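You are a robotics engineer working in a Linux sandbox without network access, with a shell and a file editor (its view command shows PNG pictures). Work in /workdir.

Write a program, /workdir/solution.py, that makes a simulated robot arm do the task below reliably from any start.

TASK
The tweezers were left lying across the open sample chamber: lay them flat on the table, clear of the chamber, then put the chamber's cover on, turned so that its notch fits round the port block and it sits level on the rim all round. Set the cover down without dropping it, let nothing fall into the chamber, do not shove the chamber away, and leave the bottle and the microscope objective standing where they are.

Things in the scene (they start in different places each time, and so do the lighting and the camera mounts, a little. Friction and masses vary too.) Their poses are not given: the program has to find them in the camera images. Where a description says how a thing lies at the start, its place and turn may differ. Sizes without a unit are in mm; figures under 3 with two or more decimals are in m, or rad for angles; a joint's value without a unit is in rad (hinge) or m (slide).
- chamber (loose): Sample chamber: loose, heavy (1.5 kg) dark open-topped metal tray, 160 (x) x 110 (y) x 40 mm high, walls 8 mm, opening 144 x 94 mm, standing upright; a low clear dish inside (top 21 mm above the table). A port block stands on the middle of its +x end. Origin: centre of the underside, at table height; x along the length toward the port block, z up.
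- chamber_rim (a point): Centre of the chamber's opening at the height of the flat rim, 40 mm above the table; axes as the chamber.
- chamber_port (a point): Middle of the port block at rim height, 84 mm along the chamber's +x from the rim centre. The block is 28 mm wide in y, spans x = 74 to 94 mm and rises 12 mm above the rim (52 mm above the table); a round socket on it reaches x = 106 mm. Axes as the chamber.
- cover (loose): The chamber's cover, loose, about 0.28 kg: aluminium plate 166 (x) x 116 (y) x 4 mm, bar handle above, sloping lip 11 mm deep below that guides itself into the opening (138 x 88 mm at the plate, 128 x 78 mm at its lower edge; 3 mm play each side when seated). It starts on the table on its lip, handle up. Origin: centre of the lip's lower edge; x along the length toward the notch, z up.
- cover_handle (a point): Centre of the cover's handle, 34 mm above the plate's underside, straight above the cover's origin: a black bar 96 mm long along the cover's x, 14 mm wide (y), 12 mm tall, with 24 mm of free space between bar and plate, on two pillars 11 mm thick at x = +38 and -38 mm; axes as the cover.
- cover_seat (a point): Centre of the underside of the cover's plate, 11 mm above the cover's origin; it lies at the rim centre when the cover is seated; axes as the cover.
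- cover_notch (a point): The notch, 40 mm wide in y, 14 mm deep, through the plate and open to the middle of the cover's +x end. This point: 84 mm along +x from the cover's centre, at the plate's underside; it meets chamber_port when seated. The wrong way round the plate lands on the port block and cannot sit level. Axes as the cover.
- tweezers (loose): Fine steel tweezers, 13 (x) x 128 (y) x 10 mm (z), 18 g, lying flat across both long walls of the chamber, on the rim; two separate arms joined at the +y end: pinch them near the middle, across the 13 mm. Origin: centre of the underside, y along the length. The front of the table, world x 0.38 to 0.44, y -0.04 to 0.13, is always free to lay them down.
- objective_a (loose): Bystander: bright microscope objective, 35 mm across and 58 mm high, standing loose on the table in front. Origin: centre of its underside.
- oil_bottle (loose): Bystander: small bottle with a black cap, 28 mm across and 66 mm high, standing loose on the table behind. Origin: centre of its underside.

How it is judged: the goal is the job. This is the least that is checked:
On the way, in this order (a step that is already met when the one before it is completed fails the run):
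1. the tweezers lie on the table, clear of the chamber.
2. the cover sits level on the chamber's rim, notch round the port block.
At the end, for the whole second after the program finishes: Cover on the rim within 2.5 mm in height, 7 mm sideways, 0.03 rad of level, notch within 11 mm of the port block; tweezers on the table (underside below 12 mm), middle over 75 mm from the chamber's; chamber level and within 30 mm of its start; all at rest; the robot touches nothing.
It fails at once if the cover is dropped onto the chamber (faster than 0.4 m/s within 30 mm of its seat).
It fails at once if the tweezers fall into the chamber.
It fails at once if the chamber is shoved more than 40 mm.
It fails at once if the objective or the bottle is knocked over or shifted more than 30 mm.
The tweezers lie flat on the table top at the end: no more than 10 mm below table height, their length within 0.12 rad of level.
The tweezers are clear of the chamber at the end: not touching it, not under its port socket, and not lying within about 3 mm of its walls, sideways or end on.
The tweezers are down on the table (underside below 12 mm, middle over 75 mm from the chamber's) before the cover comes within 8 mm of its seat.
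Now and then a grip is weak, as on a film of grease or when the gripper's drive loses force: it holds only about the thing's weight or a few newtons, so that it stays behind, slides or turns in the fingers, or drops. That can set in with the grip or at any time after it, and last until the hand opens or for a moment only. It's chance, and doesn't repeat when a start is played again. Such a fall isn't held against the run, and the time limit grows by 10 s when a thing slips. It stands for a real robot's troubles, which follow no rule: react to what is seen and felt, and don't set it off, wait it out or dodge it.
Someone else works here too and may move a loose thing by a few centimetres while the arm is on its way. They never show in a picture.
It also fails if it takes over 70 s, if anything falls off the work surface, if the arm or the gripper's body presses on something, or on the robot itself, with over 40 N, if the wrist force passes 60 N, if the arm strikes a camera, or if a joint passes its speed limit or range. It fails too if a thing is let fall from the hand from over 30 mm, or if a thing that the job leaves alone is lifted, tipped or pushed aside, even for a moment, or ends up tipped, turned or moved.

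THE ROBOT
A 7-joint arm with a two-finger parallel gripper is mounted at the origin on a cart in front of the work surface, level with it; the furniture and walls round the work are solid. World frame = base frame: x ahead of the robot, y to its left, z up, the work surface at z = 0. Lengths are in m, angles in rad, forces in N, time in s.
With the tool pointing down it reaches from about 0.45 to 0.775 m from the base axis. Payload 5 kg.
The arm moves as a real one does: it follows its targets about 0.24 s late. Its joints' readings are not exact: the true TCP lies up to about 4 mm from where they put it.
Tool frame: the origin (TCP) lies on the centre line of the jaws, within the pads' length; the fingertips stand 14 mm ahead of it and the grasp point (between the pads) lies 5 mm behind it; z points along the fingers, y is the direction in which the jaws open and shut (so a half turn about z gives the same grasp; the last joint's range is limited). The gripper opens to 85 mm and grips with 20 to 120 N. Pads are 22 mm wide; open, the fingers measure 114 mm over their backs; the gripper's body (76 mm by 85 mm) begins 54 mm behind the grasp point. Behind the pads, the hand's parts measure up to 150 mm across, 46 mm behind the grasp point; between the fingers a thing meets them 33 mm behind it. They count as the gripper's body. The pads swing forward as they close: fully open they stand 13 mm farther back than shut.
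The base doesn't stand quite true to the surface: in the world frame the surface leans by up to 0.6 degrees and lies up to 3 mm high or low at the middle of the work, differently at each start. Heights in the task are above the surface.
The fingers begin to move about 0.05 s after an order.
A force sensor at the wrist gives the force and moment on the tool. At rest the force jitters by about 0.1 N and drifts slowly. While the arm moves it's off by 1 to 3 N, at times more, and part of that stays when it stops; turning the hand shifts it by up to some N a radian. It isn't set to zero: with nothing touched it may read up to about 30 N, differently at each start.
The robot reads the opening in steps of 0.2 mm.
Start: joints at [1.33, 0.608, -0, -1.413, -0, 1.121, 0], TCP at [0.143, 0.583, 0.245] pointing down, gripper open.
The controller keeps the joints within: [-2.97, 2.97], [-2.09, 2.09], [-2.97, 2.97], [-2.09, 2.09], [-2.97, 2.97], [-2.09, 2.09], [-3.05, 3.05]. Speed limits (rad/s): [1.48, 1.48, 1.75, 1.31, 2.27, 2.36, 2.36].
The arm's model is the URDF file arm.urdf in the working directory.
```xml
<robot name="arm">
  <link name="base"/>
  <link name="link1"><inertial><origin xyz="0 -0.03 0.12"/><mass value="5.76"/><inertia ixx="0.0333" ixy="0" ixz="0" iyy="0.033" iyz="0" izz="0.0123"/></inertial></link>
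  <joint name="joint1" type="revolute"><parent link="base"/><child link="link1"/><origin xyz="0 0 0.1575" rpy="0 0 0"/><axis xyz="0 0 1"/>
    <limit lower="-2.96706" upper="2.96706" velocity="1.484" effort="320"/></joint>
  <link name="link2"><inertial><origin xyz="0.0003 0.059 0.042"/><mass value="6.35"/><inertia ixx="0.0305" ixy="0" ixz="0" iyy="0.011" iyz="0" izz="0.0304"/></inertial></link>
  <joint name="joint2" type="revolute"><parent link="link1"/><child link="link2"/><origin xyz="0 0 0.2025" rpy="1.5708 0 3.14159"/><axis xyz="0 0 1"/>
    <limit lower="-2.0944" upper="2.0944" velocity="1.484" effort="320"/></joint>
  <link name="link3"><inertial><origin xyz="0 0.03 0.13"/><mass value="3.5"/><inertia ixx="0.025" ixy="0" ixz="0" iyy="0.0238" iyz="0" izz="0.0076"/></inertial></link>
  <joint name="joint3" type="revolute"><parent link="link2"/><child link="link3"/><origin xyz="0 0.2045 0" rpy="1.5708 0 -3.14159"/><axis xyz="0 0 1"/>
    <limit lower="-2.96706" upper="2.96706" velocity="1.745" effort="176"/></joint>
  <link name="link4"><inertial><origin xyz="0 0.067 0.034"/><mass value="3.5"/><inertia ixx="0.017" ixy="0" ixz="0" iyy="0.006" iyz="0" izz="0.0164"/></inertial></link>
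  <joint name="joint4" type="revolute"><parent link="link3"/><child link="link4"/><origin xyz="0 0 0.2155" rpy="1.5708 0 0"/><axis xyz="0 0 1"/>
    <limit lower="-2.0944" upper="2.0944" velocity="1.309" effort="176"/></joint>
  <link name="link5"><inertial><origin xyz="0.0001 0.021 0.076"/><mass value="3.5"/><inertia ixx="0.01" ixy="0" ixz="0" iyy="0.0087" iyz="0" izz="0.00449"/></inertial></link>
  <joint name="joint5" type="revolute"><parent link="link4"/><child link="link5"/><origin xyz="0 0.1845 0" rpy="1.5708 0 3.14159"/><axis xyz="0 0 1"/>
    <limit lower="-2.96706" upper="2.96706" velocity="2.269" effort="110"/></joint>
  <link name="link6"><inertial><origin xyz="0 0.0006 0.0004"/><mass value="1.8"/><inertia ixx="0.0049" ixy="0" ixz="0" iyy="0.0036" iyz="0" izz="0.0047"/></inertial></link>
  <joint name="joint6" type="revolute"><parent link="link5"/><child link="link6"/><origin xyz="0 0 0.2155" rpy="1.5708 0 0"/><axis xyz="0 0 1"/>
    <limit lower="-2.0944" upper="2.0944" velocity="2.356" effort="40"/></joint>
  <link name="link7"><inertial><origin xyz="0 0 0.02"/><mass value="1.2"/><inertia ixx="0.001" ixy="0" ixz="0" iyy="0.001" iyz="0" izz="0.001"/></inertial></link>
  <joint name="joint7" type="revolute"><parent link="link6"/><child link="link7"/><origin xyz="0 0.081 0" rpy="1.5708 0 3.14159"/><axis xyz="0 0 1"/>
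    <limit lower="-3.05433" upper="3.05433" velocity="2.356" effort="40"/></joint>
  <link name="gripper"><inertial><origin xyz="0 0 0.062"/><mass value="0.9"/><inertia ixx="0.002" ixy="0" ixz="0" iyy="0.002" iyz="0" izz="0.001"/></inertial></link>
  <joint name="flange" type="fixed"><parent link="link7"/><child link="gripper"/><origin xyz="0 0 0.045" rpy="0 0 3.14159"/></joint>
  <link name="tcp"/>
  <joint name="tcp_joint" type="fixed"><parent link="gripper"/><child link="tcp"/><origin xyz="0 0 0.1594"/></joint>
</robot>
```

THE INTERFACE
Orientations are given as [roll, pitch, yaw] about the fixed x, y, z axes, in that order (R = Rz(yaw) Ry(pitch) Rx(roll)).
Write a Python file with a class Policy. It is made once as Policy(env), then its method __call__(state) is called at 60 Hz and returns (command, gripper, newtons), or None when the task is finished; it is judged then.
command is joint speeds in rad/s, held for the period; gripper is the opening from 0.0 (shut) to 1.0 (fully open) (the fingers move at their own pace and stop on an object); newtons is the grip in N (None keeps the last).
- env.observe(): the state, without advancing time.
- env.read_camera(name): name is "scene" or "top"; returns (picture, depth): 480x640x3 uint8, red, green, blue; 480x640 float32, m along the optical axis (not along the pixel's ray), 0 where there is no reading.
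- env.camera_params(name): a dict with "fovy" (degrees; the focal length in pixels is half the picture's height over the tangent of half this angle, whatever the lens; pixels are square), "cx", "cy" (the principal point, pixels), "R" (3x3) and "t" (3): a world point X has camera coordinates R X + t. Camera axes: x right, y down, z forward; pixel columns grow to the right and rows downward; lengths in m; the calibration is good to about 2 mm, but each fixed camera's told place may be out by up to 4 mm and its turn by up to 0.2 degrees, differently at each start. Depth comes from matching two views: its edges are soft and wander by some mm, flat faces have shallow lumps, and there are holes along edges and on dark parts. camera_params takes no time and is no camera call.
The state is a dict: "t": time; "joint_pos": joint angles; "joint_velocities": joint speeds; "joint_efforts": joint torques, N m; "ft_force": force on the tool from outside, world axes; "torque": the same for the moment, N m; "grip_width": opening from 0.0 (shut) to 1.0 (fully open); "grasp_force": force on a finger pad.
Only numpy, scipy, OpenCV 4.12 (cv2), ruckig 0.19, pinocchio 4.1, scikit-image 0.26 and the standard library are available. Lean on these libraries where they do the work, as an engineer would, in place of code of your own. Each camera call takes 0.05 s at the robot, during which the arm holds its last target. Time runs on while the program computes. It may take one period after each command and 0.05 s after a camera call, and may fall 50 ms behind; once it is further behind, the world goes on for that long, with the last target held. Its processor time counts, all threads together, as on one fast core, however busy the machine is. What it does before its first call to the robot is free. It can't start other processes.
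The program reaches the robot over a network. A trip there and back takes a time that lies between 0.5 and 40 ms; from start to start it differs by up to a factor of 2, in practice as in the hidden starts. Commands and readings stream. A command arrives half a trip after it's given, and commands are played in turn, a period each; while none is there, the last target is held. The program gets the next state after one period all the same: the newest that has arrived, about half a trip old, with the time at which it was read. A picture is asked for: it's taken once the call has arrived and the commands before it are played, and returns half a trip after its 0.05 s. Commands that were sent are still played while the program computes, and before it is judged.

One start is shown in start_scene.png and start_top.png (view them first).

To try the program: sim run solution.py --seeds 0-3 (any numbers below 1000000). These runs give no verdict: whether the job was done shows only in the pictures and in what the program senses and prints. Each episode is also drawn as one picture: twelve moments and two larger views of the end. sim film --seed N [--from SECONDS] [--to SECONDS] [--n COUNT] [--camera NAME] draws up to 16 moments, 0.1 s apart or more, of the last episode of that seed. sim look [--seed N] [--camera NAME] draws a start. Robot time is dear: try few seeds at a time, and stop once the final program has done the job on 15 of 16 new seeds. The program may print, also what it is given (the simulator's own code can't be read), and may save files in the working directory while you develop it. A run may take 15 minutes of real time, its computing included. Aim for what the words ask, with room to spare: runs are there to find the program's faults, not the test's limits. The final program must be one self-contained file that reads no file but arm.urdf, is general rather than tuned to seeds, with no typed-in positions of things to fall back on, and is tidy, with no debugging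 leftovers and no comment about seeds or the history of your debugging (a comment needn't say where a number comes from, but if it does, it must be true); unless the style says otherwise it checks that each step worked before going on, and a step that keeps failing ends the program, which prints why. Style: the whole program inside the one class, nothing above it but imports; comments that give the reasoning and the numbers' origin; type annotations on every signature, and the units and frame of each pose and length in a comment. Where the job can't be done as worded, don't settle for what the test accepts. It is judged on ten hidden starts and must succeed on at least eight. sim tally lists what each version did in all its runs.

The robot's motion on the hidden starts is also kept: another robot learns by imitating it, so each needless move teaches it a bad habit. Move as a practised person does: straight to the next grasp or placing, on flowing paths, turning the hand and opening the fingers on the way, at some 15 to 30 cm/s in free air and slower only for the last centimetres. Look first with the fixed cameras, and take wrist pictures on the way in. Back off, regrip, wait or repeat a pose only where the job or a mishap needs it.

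View /workdir/start_scene.png

View /workdir/start_top.png

```bash
cd /workdir; ls -la; sim --help; sim run --help; sim look --help; sim film --help; nproc; python -V; cat arm.urdf | head -5
```

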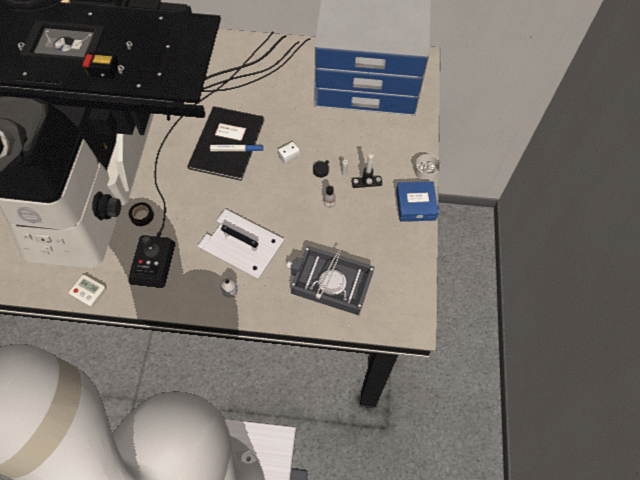

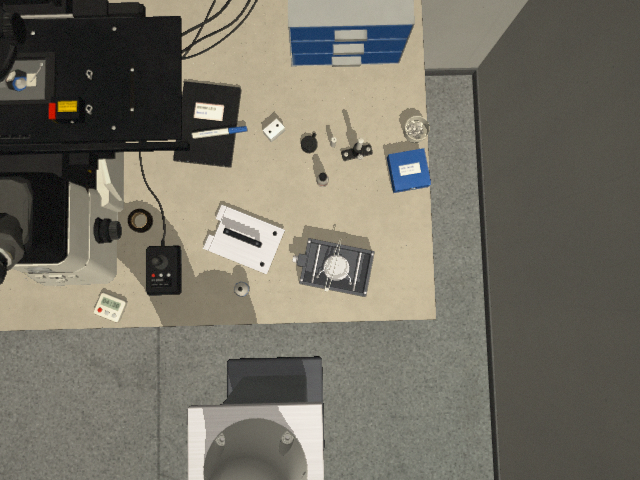

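```text
total 992
drwxr-xr-x  3 agent agent   4096 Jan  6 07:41 .
drwxr-xr-x 23 root  root    4096 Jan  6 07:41 ..
-rw-r--r--  1 agent agent   3293 Jan  1  1970 arm.urdf
drwxr-xr-x  2 agent agent   4096 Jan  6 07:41 pics
-rw-r--r--  1 agent agent 502619 Jan  1  1970 start_scene.png
-rw-r--r--  1 agent agent 492548 Jan  1  1970 start_top.png
usage: sim [-h] {run,look,film,tally} ...

positional arguments:
  {run,look,film,tally}

options:
  -h, --help            show this help message and exit
usage: sim run [-h] [--seeds SEEDS] [--film] program

positional arguments:
  program

options:
  -h, --help     show this help message and exit
  --seeds SEEDS
  --film
usage: sim look [-h] [--seed SEED] [--camera CAMERA]

options:
  -h, --help       show this help message and exit
  --seed SEED
  --camera CAMERA
usage: sim film [-h] [--seed SEED] [--from START] [--to STOP] [--n N]
                [--camera CAMERA]

options:
  -h, --help       show this help message and exit
  --seed SEED
  --from START
  --to STOP
  --n N
  --camera CAMERA
4
Python 3.13.15
<robot name="arm">
  <link name="base"/>
  <link name="link1"><inertial><origin xyz="0 -0.03 0.12"/><mass value="5.76"/><inertia ixx="0.0333" ixy="0" ixz="0" iyy="0.033" iyz="0" izz="0.0123"/></inertial></link>
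  <joint name="joint1" type="revolute"><parent link="base"/><child link="link1"/><origin xyz="0 0 0.1575" rpy="0 0 0"/><axis xyz="0 0 1"/>
    <limit lower="-2.96706" upper="2.96706" velocity="1.484" effort="320"/></joint>
```

```bash
cd /workdir; mkdir -p data; cat > probe.py <<'E'
import numpy as np, pickle, os, time
class Policy:
    def __init__(s, env):
        s.env=env
        d={}
        print(env.observe())
        for c in ("scene","top"):
            d[c]=[env.read_camera(c) for i in range(3)]
            d[c+"_p"]=env.camera_params(c)
            print(c,d[c+"_p"])
        print(env.observe()['t'], os.getcwd(), [a for a in dir(env) if a[0]!='_'])
        pickle.dump(d,open("/workdir/data/p%d.pkl"%int(time.time()*1000),"wb"))
    def __call__(s,st): return None
E
time sim run probe.py --seeds 0-7; ls -la data pics; sim tally
```

```text
seed 0: ran (1.79 s)
  peaks (forces smoothed over 0.04 s; joint_speed as a share of its limit): {'wrist_N': 0.04, 'joint_speed': 0.0}
  printed:
    {'t': 0.0, 'joint_pos': array([ 1.32998575e+00,  6.07792162e-01,  2.74639243e-05, -1.41319418e+00,
           -7.60478566e-08,  1.12056078e+00,  2.70170085e-05]), 'joint_velocities': array([-2.23624224e-03, -6.64720072e-04, -1.97486175e-03,  1.74445228e-04,
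            1.04882386e-03,  3.17926321e-03,  8.27563053e-05]), 'joint_efforts': array([-1.18483655e-01, -5.83027913e+01, -5.08223278e-01,  2.38859627e+01,
           -6.49046281e-01, -4.06849865e-03,  2.01098364e-02]), 'ft_force': array([  6.87513922,  13.35556096, -22.37959303]), 'torque': array([ 0.33957741, -0.42094224, -0.14836678]), 'grasp_force': 0.0, 'grip_width': 0.9995316159250585}
    scene {'fovy': 43.81348292727393, 'cx': 314.0971996201044, 'cy': 238.64499172668758, 'R': array([[ 0.12442049, -0.99199053, -0.02177933],
           [-0.8783882 , -0.0999103 , -0.46738861],
           [ 0.46146909,  0.07728343, -0.88378366]]), 't': array([-0.21213228,  0.46636625,  1.15826926])}
    top {'fovy': 45.50271342106166, 'cx': 310.3433147128124, 'cy': 239.36992981534402, 'R': array([[ 0.00409661, -0.99998477, -0.00369842],
           [-0.99629914, -0.00376392, -0.08587113],
           [ 0.08585591,  0.00403651, -0.99629939]]), 't': array([-0.12276772,  0.54917597,  1.32917681])}
    0.475 /workdir ['IKError', 'camera_params', 'observe', 'read_camera']
seed 1: ran (1.78 s)
  peaks (forces smoothed over 0.04 s; joint_speed as a share of its limit): {'wrist_N': 0.03, 'joint_speed': 0.0}
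  printed:
    {'t': 0.0, 'joint_pos': array([ 1.33000299e+00,  6.07808095e-01,  3.10418637e-06, -1.41321150e+00,
            4.89327751e-06,  1.12060641e+00, -7.27485578e-06]), 'joint_velocities': array([-0.00176459, -0.00013695,  0.00225446,  0.00203329,  0.00122237,
            0.00208765,  0.00085863]), 'joint_efforts': array([-4.87707377e-01, -5.80057160e+01, -6.69944115e-01,  2.40253659e+01,
           -6.48034250e-01, -1.76781070e-02,  1.97875763e-02]), 'ft_force': array([  2.02796907, -12.6313275 ,  -5.76815783]), 'torque': array([-0.14326168,  0.03304875, -0.13542619]), 'grasp_force': 0.0, 'grip_width': 0.9995316159250585}
    scene {'fovy': 43.81348292727393, 'cx': 314.0971996201044, 'cy': 238.64499172668758, 'R': array([[ 0.15818679, -0.98740031, -0.00419007],
           [-0.8700476 , -0.13737721, -0.4734392 ],
           [ 0.46689839,  0.07853739, -0.88081654]]), 't': array([-0.2083381 ,  0.49426667,  1.14816485])}
    top {'fovy': 45.50271342106166, 'cx': 310.3433147128124, 'cy': 239.36992981534402, 'R': array([[-0.01929983, -0.99978615,  0.00742787],
           [-0.99840653,  0.0188781 , -0.05317905],
           [ 0.05302746, -0.00844238, -0.99855737]]), 't': array([-0.13062556,  0.52121476,  1.33919664])}
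    0.4667 /workdir ['IKError', 'camera_params', 'observe', 'read_camera']
seed 2: ran (1.79 s)
  peaks (forces smoothed over 0.04 s; joint_speed as a share of its limit): {'wrist_N': 0.03, 'joint_speed': 0.0}
  printed:
    {'t': 0.0, 'joint_pos': array([ 1.33002636e+00,  6.07808652e-01,  1.43359554e-05, -1.41319587e+00,
           -1.39491083e-05,  1.12062045e+00,  4.38573672e-06]), 'joint_velocities': array([ 0.00136084,  0.0008846 ,  0.00132743, -0.0012216 ,  0.00093787,
            0.00051737,  0.00043173]), 'joint_efforts': array([-2.91089438e-02, -5.83639721e+01, -4.88195081e-01,  2.38605551e+01,
           -6.38408588e-01,  2.20402867e-03, -3.54163672e-03]), 'ft_force': array([ -0.51277094,  -4.89629489, -19.17870474]), 'torque': array([ 0.14142039,  0.2753574 , -0.07509067]), 'grasp_force': 0.0, 'grip_width': 0.9995316159250585}
    scene {'fovy': 43.81348292727393, 'cx': 314.0971996201044, 'cy': 238.64499172668758, 'R': array([[ 0.15350852, -0.98812406, -0.0067802 ],
           [-0.86982776, -0.13186869, -0.47540543],
           [ 0.46886544,  0.07887639, -0.87974071]]), 't': array([-0.22942959,  0.46575339,  1.16288287])}
    top {'fovy': 45.50271342106166, 'cx': 310.3433147128124, 'cy': 239.36992981534402, 'R': array([[-0.02904594, -0.99950925, -0.0117299 ],
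           [-0.99605023,  0.02992648, -0.08359629],
           [ 0.0839063 ,  0.00925544, -0.99643066]]), 't': array([-0.11758285,  0.53662439,  1.35243922])}
    0.475 /workdir ['IKError', 'camera_params', 'observe', 'read_camera']
seed 3: ran (1.75 s)
  peaks (forces smoothed over 0.04 s; joint_speed as a share of its limit): {'wrist_N': 0.03, 'joint_speed': 0.0}
  printed:
    {'t': 0.0, 'joint_pos': array([ 1.33000954e+00,  6.07805451e-01, -2.86634053e-06, -1.41319772e+00,
            2.81706883e-05,  1.12059738e+00,  9.67385995e-06]), 'joint_velocities': array([ 2.18631836e-04,  1.23430047e-03, -3.53981636e-04, -1.20604649e-03,
            6.60937444e-05, -1.60136839e-03, -1.14611554e-05]), 'joint_efforts': array([ 5.11620428e-01, -5.82829433e+01, -2.27300071e-01,  2.38687772e+01,
           -6.17320250e-01,  9.23397057e-03,  2.44335397e-02]), 'ft_force': array([ 6.27321677, -0.07949129,  0.47984311]), 'torque': array([ 0.00078336, -0.08407398, -0.0511478 ]), 'grasp_force': 0.0, 'grip_width': 0.9995316159250585}
    scene {'fovy': 43.81348292727393, 'cx': 314.0971996201044, 'cy': 238.64499172668758, 'R': array([[ 0.20034112, -0.9796432 ,  0.01275317],
           [-0.85691761, -0.18152362, -0.48243277],
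           [ 0.47492698,  0.08572271, -0.87584016]]), 't': array([-0.2303913 ,  0.46382445,  1.15759418])}
    top {'fovy': 45.50271342106166, 'cx': 310.3433147128124, 'cy': 239.36992981534402, 'R': array([[-0.01251665, -0.99989339, -0.00751983],
           [-0.99679789,  0.01307118, -0.07888676],
           [ 0.07897664,  0.00650836, -0.99685522]]), 't': array([-0.12528628,  0.53144625,  1.34708053])}
    0.4417 /workdir ['IKError', 'camera_params', 'observe', 'read_camera']
seed 4: ran (1.77 s)
  peaks (forces smoothed over 0.04 s; joint_speed as a share of its limit): {'wrist_N': 0.04, 'joint_speed': 0.0}
  printed:
    {'t': 0.0, 'joint_pos': array([ 1.33000731e+00,  6.07808830e-01,  9.48523900e-06, -1.41318387e+00,
            8.51970228e-06,  1.12059623e+00, -2.78117070e-05]), 'joint_velocities': array([-8.45424773e-04, -1.14071636e-03, -8.04061304e-04,  3.12256120e-05,
            6.57587940e-04, -8.73508254e-04,  1.46987360e-04]), 'joint_efforts': array([-3.32072717e-01, -5.80204411e+01, -6.26090667e-01,  2.40109465e+01,
           -6.65429655e-01,  2.60874724e-03, -8.79989670e-03]), 'ft_force': array([-15.55108036,  -1.25129484,  -4.73234438]), 'torque': array([ 0.01874664,  0.48947362, -0.16135066]), 'grasp_force': 0.0, 'grip_width': 0.9995316159250585}
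    scene {'fovy': 43.81348292727393, 'cx': 314.0971996201044, 'cy': 238.64499172668758, 'R': array([[ 0.13983839, -0.99016721,  0.00375803],
           [-0.87891386, -0.12587254, -0.46007231],
           [ 0.45602154,  0.06103278, -0.8878735 ]]), 't': array([-0.21492889,  0.48433309,  1.17410049])}
    top {'fovy': 45.50271342106166, 'cx': 310.3433147128124, 'cy': 239.36992981534402, 'R': array([[-0.03152643, -0.99947053,  0.00804576],
           [-0.99611844,  0.03075677, -0.08247464],
           [ 0.08218351, -0.01061466, -0.99656069]]), 't': array([-0.12585995,  0.5602587 ,  1.32363514])}
    0.4667 /workdir ['IKError', 'camera_params', 'observe', 'read_camera']
seed 5: ran (1.75 s)
  peaks (forces smoothed over 0.04 s; joint_speed as a share of its limit): {'wrist_N': 0.02, 'joint_speed': 0.0}
  printed:
    {'t': 0.0, 'joint_pos': array([ 1.33001090e+00,  6.07790432e-01,  5.00647279e-06, -1.41322435e+00,
            1.18760244e-05,  1.12057456e+00, -3.29713142e-05]), 'joint_velocities': array([-1.13159722e-03, -1.70556884e-03,  6.23371369e-04,  2.76254929e-05,
            7.12155070e-04, -2.76722210e-03, -1.29757798e-03]), 'joint_efforts': array([-1.44407987e-01, -5.84273632e+01, -5.29085489e-01,  2.38136485e+01,
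           -6.58255784e-01,  1.71189525e-04,  2.90267737e-02]), 'ft_force': array([  3.11506867, -15.73023351,  -3.05445227]), 'torque': array([-0.92652645, -0.30595484,  0.64221866]), 'grasp_force': 0.0, 'grip_width': 0.9995316159250585}
    scene {'fovy': 43.81348292727393, 'cx': 314.0971996201044, 'cy': 238.64499172668758, 'R': array([[ 0.13487262, -0.990753  , -0.01476058],
           [-0.86258681, -0.11006852, -0.49379035],
           [ 0.4875996 ,  0.07933108, -0.8694557 ]]), 't': array([-0.19784896,  0.50486543,  1.13756201])}
    top {'fovy': 45.50271342106166, 'cx': 310.3433147128124, 'cy': 239.36992981534402, 'R': array([[-0.01849468, -0.999808  , -0.00647309],
           [-0.99545796,  0.01901816, -0.09328322],
           [ 0.09338842,  0.00471845, -0.99561857]]), 't': array([-0.12615237,  0.54200806,  1.34750097])}
    0.4417 /workdir ['IKError', 'camera_params', 'observe', 'read_camera']
seed 6: ran (1.78 s)
  peaks (forces smoothed over 0.04 s; joint_speed as a share of its limit): {'wrist_N': 0.02, 'joint_speed': 0.0}
  printed:
    {'t': 0.0, 'joint_pos': array([ 1.32998422e+00,  6.07787609e-01,  4.36104103e-06, -1.41320516e+00,
           -1.97072178e-05,  1.12061724e+00, -3.20587141e-06]), 'joint_velocities': array([ 1.05459642e-04, -1.08113921e-03, -7.33331825e-04,  7.32100157e-04,
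            1.38122739e-04, -8.24636098e-05,  2.46908351e-04]), 'joint_efforts': array([-4.32152671e-01, -5.80928946e+01, -6.65671977e-01,  2.39662810e+01,
           -6.83250422e-01, -6.24892167e-03,  4.52095529e-03]), 'ft_force': array([-7.03002727, 17.72799258,  1.98514986]), 'torque': array([0.47304252, 0.16623895, 0.19116446]), 'grasp_force': 0.0, 'grip_width': 0.9995316159250585}
    scene {'fovy': 43.81348292727393, 'cx': 314.0971996201044, 'cy': 238.64499172668758, 'R': array([[ 0.12416672, -0.99218358, -0.01242446],
           [-0.87874299, -0.10413735, -0.46579628],
           [ 0.46086157,  0.06875431, -0.88480476]]), 't': array([-0.19600381,  0.50342285,  1.16982057])}
    top {'fovy': 45.50271342106166, 'cx': 310.3433147128124, 'cy': 239.36992981534402, 'R': array([[ 0.02303809, -0.99971864, -0.00564628],
           [-0.99710695, -0.02256796, -0.07258384],
           [ 0.07243599,  0.00730214, -0.99734633]]), 't': array([-0.1544624 ,  0.52626692,  1.3611253 ])}
    0.4667 /workdir ['IKError', 'camera_params', 'observe', 'read_camera']
seed 7: ran (1.84 s)
  peaks (forces smoothed over 0.04 s; joint_speed as a share of its limit): {'wrist_N': 0.03, 'joint_speed': 0.0}
  printed:
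    {'t': 0.0, 'joint_pos': array([ 1.32999057e+00,  6.07809383e-01,  5.44809100e-07, -1.41323079e+00,
            8.60599246e-06,  1.12057992e+00, -4.04760906e-06]), 'joint_velocities': array([-3.50006484e-05,  4.20197919e-05,  2.08925189e-03, -1.43058557e-03,
            4.51759434e-04,  6.98567399e-04, -7.68938351e-04]), 'joint_efforts': array([ 1.66101536e-01, -5.84426760e+01, -4.31077954e-01,  2.38582808e+01,
           -6.43702023e-01, -1.73656433e-02,  2.16635769e-02]), 'ft_force': array([  3.71693703, -12.45905299,   1.39644468]), 'torque': array([-0.27205803, -0.07428458,  0.03530158]), 'grasp_force': 0.0, 'grip_width': 0.9995316159250585}
    scene {'fovy': 43.81348292727393, 'cx': 314.0971996201044, 'cy': 238.64499172668758, 'R': array([[ 0.12418162, -0.9921453 , -0.01505419],
           [-0.85882669, -0.09987117, -0.50243654],
           [ 0.49698657,  0.07532233, -0.86448302]]), 't': array([-0.21631953,  0.49194497,  1.14128   ])}
    top {'fovy': 45.50271342106166, 'cx': 310.3433147128124, 'cy': 239.36992981534402, 'R': array([[-0.01675386, -0.99969558,  0.01811238],
           [-0.99735189,  0.01542691, -0.07107186],
           [ 0.0707708 , -0.01925515, -0.99730674]]), 't': array([-0.14837479,  0.52869651,  1.32581593])}
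    0.525 /workdir ['IKError', 'camera_params', 'observe', 'read_camera']
8 run
data:
total 100840
drwxr-xr-x 2 agent agent     4096 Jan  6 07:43 .
drwxr-xr-x 4 agent agent     4096 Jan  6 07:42 ..
-rw-r--r-- 1 agent agent 12903621 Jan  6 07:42 p1799221374869.pkl
-rw-r--r-- 1 agent agent 12903621 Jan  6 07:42 p1799221374980.pkl
-rw-r--r-- 1 agent agent 12903621 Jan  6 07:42 p1799221375042.pkl
-rw-r--r-- 1 agent agent 12903621 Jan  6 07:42 p1799221375104.pkl
-rw-r--r-- 1 agent agent 12903621 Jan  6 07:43 p1799221387116.pkl
-rw-r--r-- 1 agent agent 12903621 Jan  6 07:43 p1799221387252.pkl
-rw-r--r-- 1 agent agent 12903621 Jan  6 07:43 p1799221387538.pkl
-rw-r--r-- 1 agent agent 12903621 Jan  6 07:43 p1799221387946.pkl

pics:
total 8
drwxr-xr-x 2 agent agent 4096 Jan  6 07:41 .
drwxr-xr-x 4 agent agent 4096 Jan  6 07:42 ..
version 1, probe.py: 8 runs, on seeds 0-7; peak wrist force 0 N, highest fall 0 mm, largest shift of a thing to be left alone 0 mm
The program as it stands hasn't run.

real	0m24.731s
user	0m0.027s
sys	0m0.008s
```

```bash
cd /workdir; cat > v.py <<'E'
import pickle,glob,numpy as np,cv2
D=[pickle.load(open(f,'rb')) for f in sorted(glob.glob('data/p*.pkl'))]
def K(p): return 240/np.tan(np.radians(p['fovy'])/2)
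def cloud(d,p):
    f=K(p);v,u=np.mgrid[:480,:640]
    X=np.stack([(u-p['cx'])/f*d,(v-p['cy'])/f*d,d],-1)
    return (X-p['t'])@p['R']
def proj(X,p):
    c=X@p['R'].T+p['t'];f=K(p)
    return np.stack([c[...,0]/c[...,2]*f+p['cx'],c[...,1]/c[...,2]*f+p['cy']],-1)
def ortho(img,p,z,x0=.33,x1=.8,y0=-.42,y1=.25,r=.001,interp=cv2.INTER_CUBIC):
    x,y=np.meshgrid(np.arange(x1,x0,-r),np.arange(y1,y0,-r),indexing='ij')
    uv=proj(np.stack([x,y,x*0+z],-1),p).astype('f4')
    return cv2.remap(img,uv[...,0],uv[...,1],interp)
if __name__=='__main__':
    ims=[ortho(d['top'][0][0],d['top_p'],.02) for d in D]
    cv2.imwrite('a.png',np.vstack([np.hstack(ims[i:i+2]) for i in range(0,8,2)])[...,::-1])
    d=D[0];rows=[]
    for c in('top','scene'):
        p=d[c+'_p'];im,dep=d[c][0]
        z=cloud(dep,p)[...,2]
        col=cv2.applyColorMap(np.clip((z+.01)/.08*255,0,255).astype('u1'),cv2.COLORMAP_TURBO);col[dep==0]=255
        s=np.s_[160:330,180:400]
        rows.append(np.hstack([cv2.resize(a[s],None,fx=4,fy=4,interpolation=0) for a in(im[...,::-1],col)]))
        print(-p['R'].T@p['t'])
    cv2.imwrite('b.png',np.vstack(rows))
E
python v.py
```

View /workdir/a.png

View /workdir/b.png

```text
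[ 0.44684898 -0.12913117  1.36595265]
[-0.07308445 -0.22798601  1.24445485]
```

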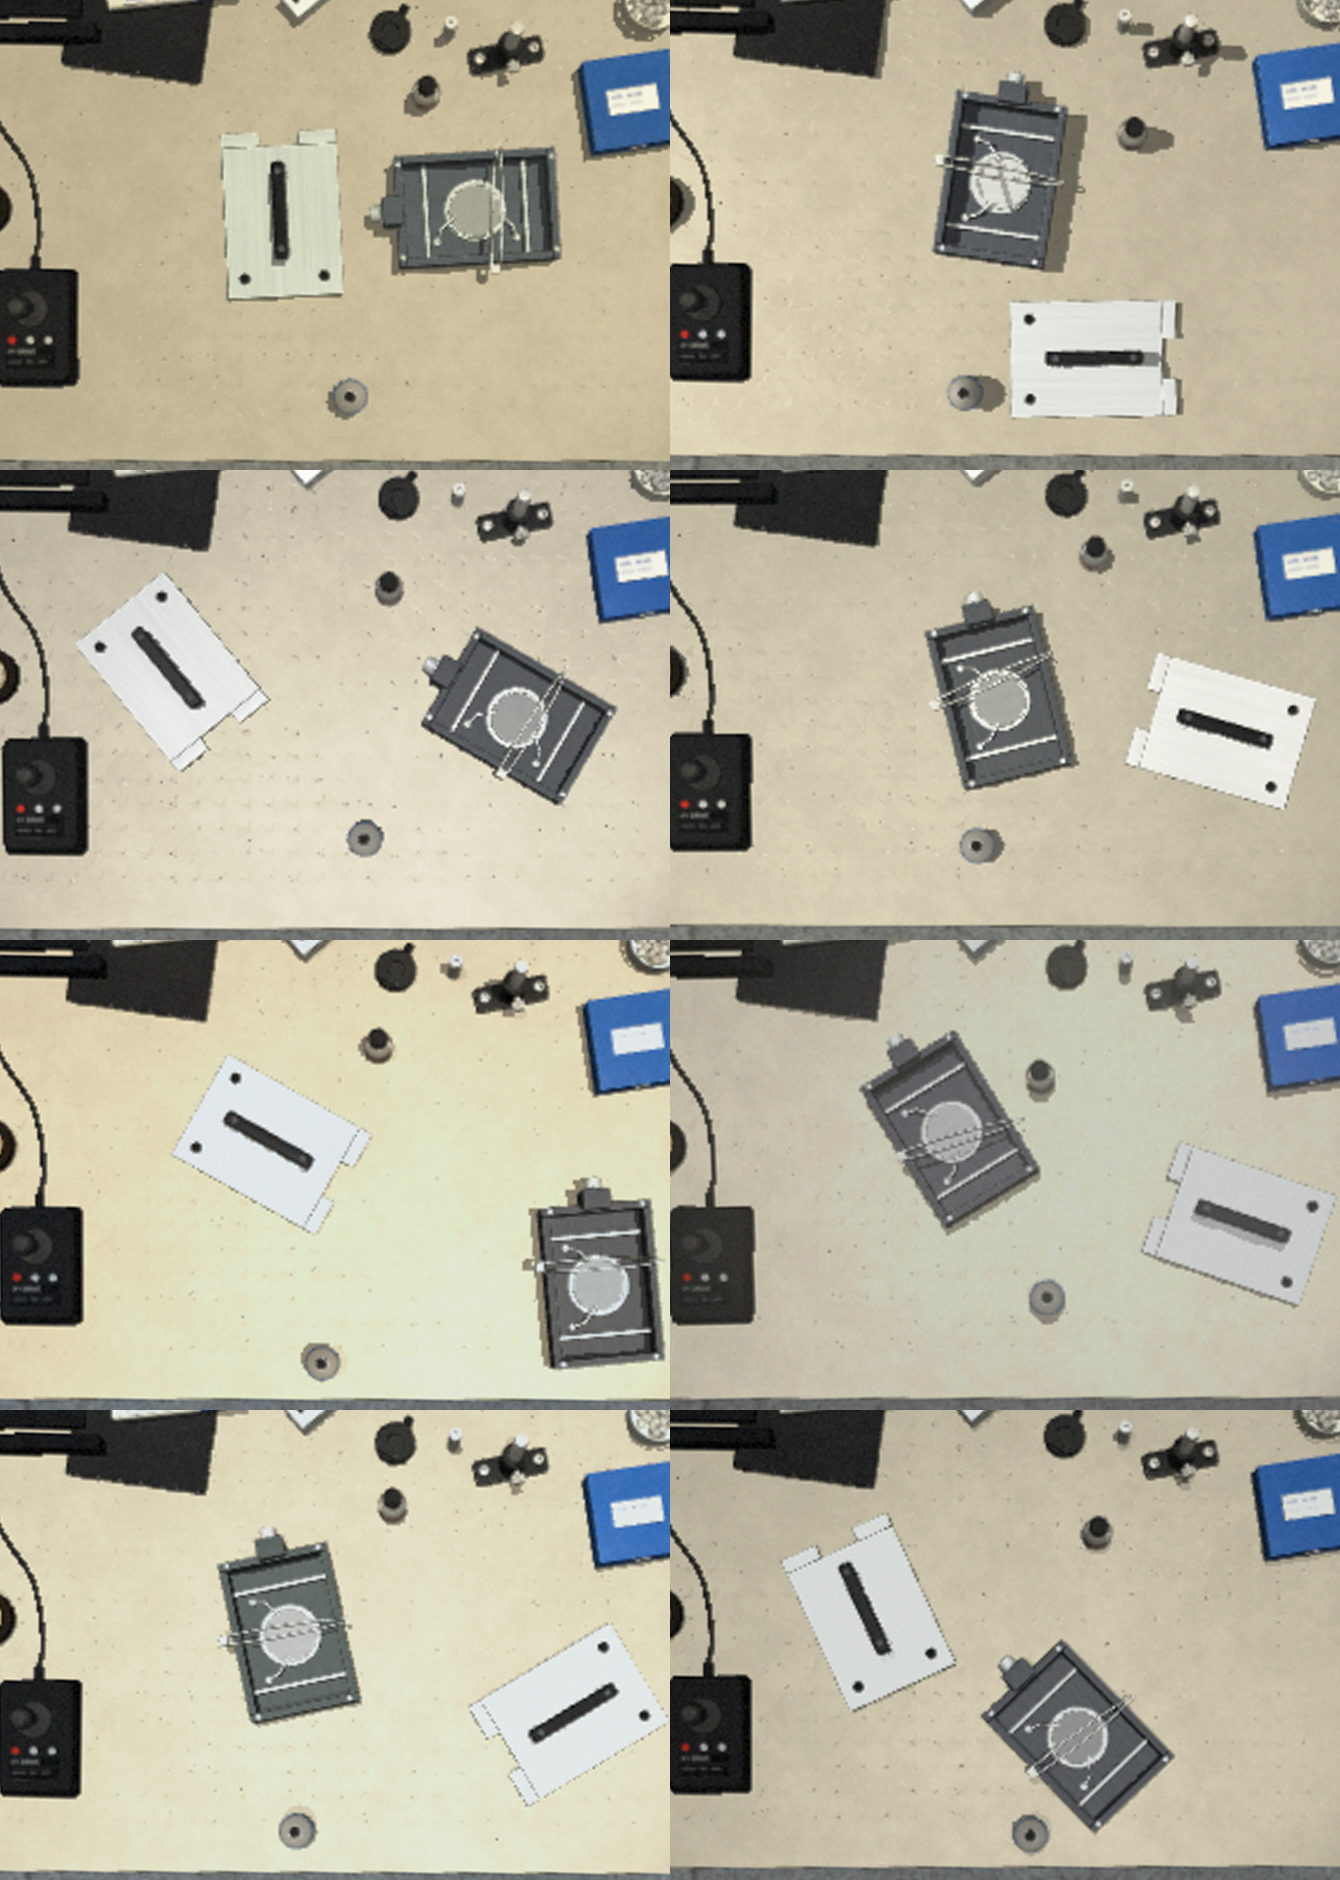

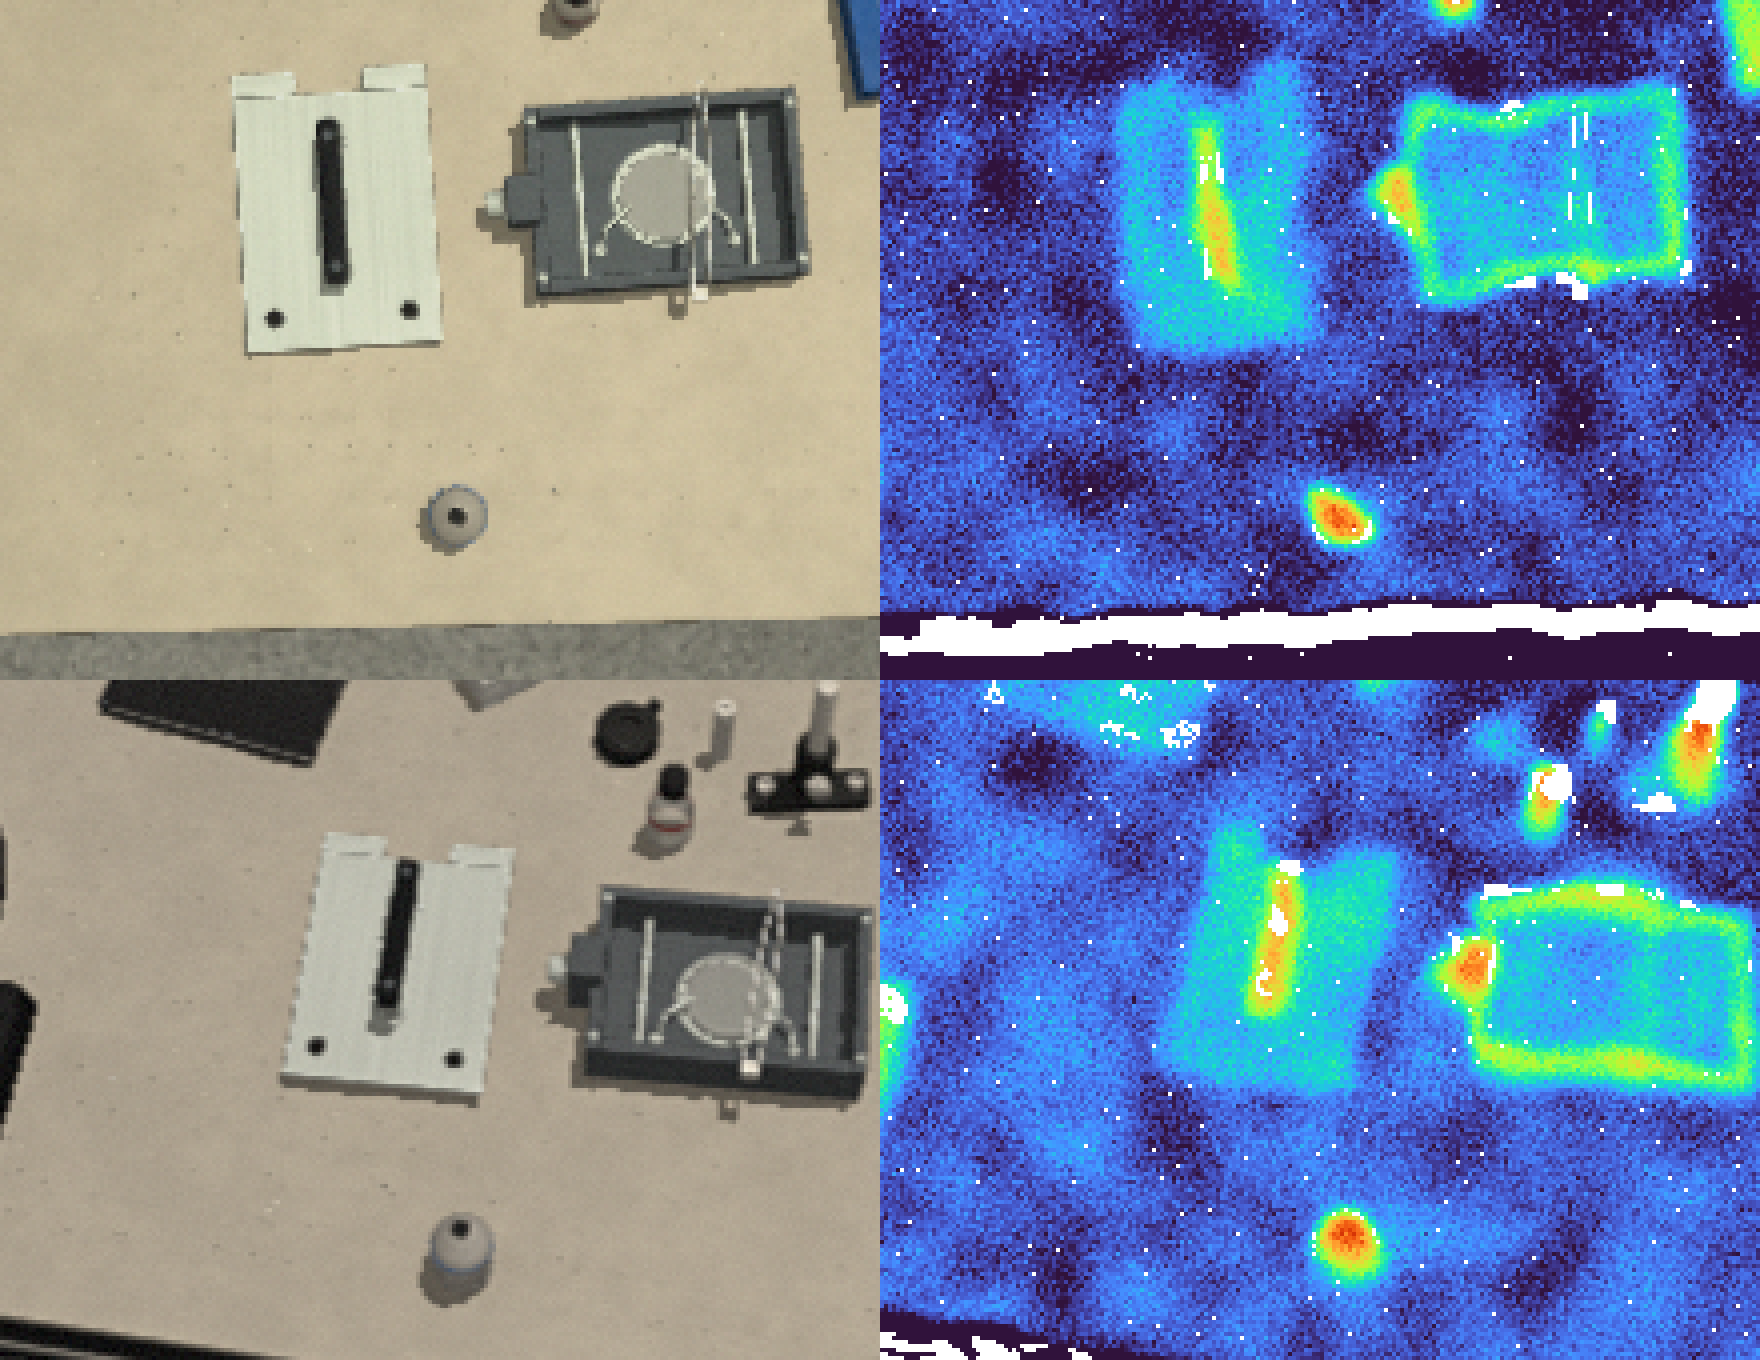

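```bash
cd /workdir; cat > v2.py <<'E'
from v import *
C=[(.59,-.225),(.62,-.08),(.555,-.27),(.57,-.08),(.455,-.345),(.61,-.03),(.575,-.04),(.475,-.16)]
rows=[]
for c in('top','scene'):
  r=[]
  for d,(x,y) in zip(D,C):
    im=np.mean([a[0] for a in d[c]],0).astype('u1')
    r.append(ortho(im,d[c+'_p'],.045,x-.11,x+.1099,y-.11,y+.1099,.0005))
  rows+= [np.hstack(r[:4]),np.hstack(r[4:])]
cv2.imwrite('a.png',np.vstack(rows)[...,::-1])
for d in D:
  for c in('top','scene'):
    P=cloud(np.mean([a[1] for a in d[c]],0),d[c+'_p']);ok=np.all([a[1]>0 for a in d[c]],0)
    m=ok&(P[...,0]>.36)&(P[...,0]<.75)&(P[...,1]>-.42)&(P[...,1]<.2)&(abs(P[...,2])<.02)
    Q=P[m];A=np.c_[Q[:,0]-.55,Q[:,1]+.1,np.ones(len(Q))];w=np.ones(len(Q),bool)
    for i in range(5):
        k=np.linalg.lstsq(A[w],Q[w,2],rcond=None)[0];r=Q[:,2]-A@k;w=abs(r)<.008
    print(c,np.round(k*1000,1),r[w].std().round(4),(d[c][0][0].astype(float)-d[c][1][0]).std().round(2),np.median(abs(d[c][0][1]-d[c][1][1])[m]).round(4),end=' | ')
  print()
E
python v2.py; sim look --seed 0 --camera wrist
```

View /workdir/a.png

```text
top [-7.9  1.7 -4.7] 0.0028 2.91 0.0032 | scene [-3.   2.8 -1.3] 0.003 3.26 0.0033 | 
top [6.9 6.5 9.2] 0.0029 2.87 0.0032 | scene [ 6.3 10.6  0.3] 0.003 3.3 0.0034 | 
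top [13.3 -0.4  1.4] 0.0029 2.89 0.0032 | scene [17.8  2.2 -2.1] 0.0029 3.37 0.0034 | 
top [ 2.1  2.9 -0.2] 0.0028 2.83 0.0032 | scene [-0.5  5.2  3.8] 0.0031 2.94 0.0034 | 
top [0.5 8.  2.1] 0.0029 3.05 0.0032 | scene [ 0.3 10.2 -3.9] 0.0029 3.43 0.0033 | 
top [-5.1  0.2  6.7] 0.0028 3.13 0.0032 | scene [-4.9  4.   2.9] 0.003 3.3 0.0034 | 
top [-6.7 -2.4 -3.3] 0.0029 2.98 0.0032 | scene [-5.1 -3.7  8.9] 0.003 3.22 0.0034 | 
top [ 7.4  9.5 -3.9] 0.0029 3.21 0.0032 | scene [ 3.9 11.3  0.8] 0.0031 3.16 0.0034 | 
refused: cameras: scene, top
```

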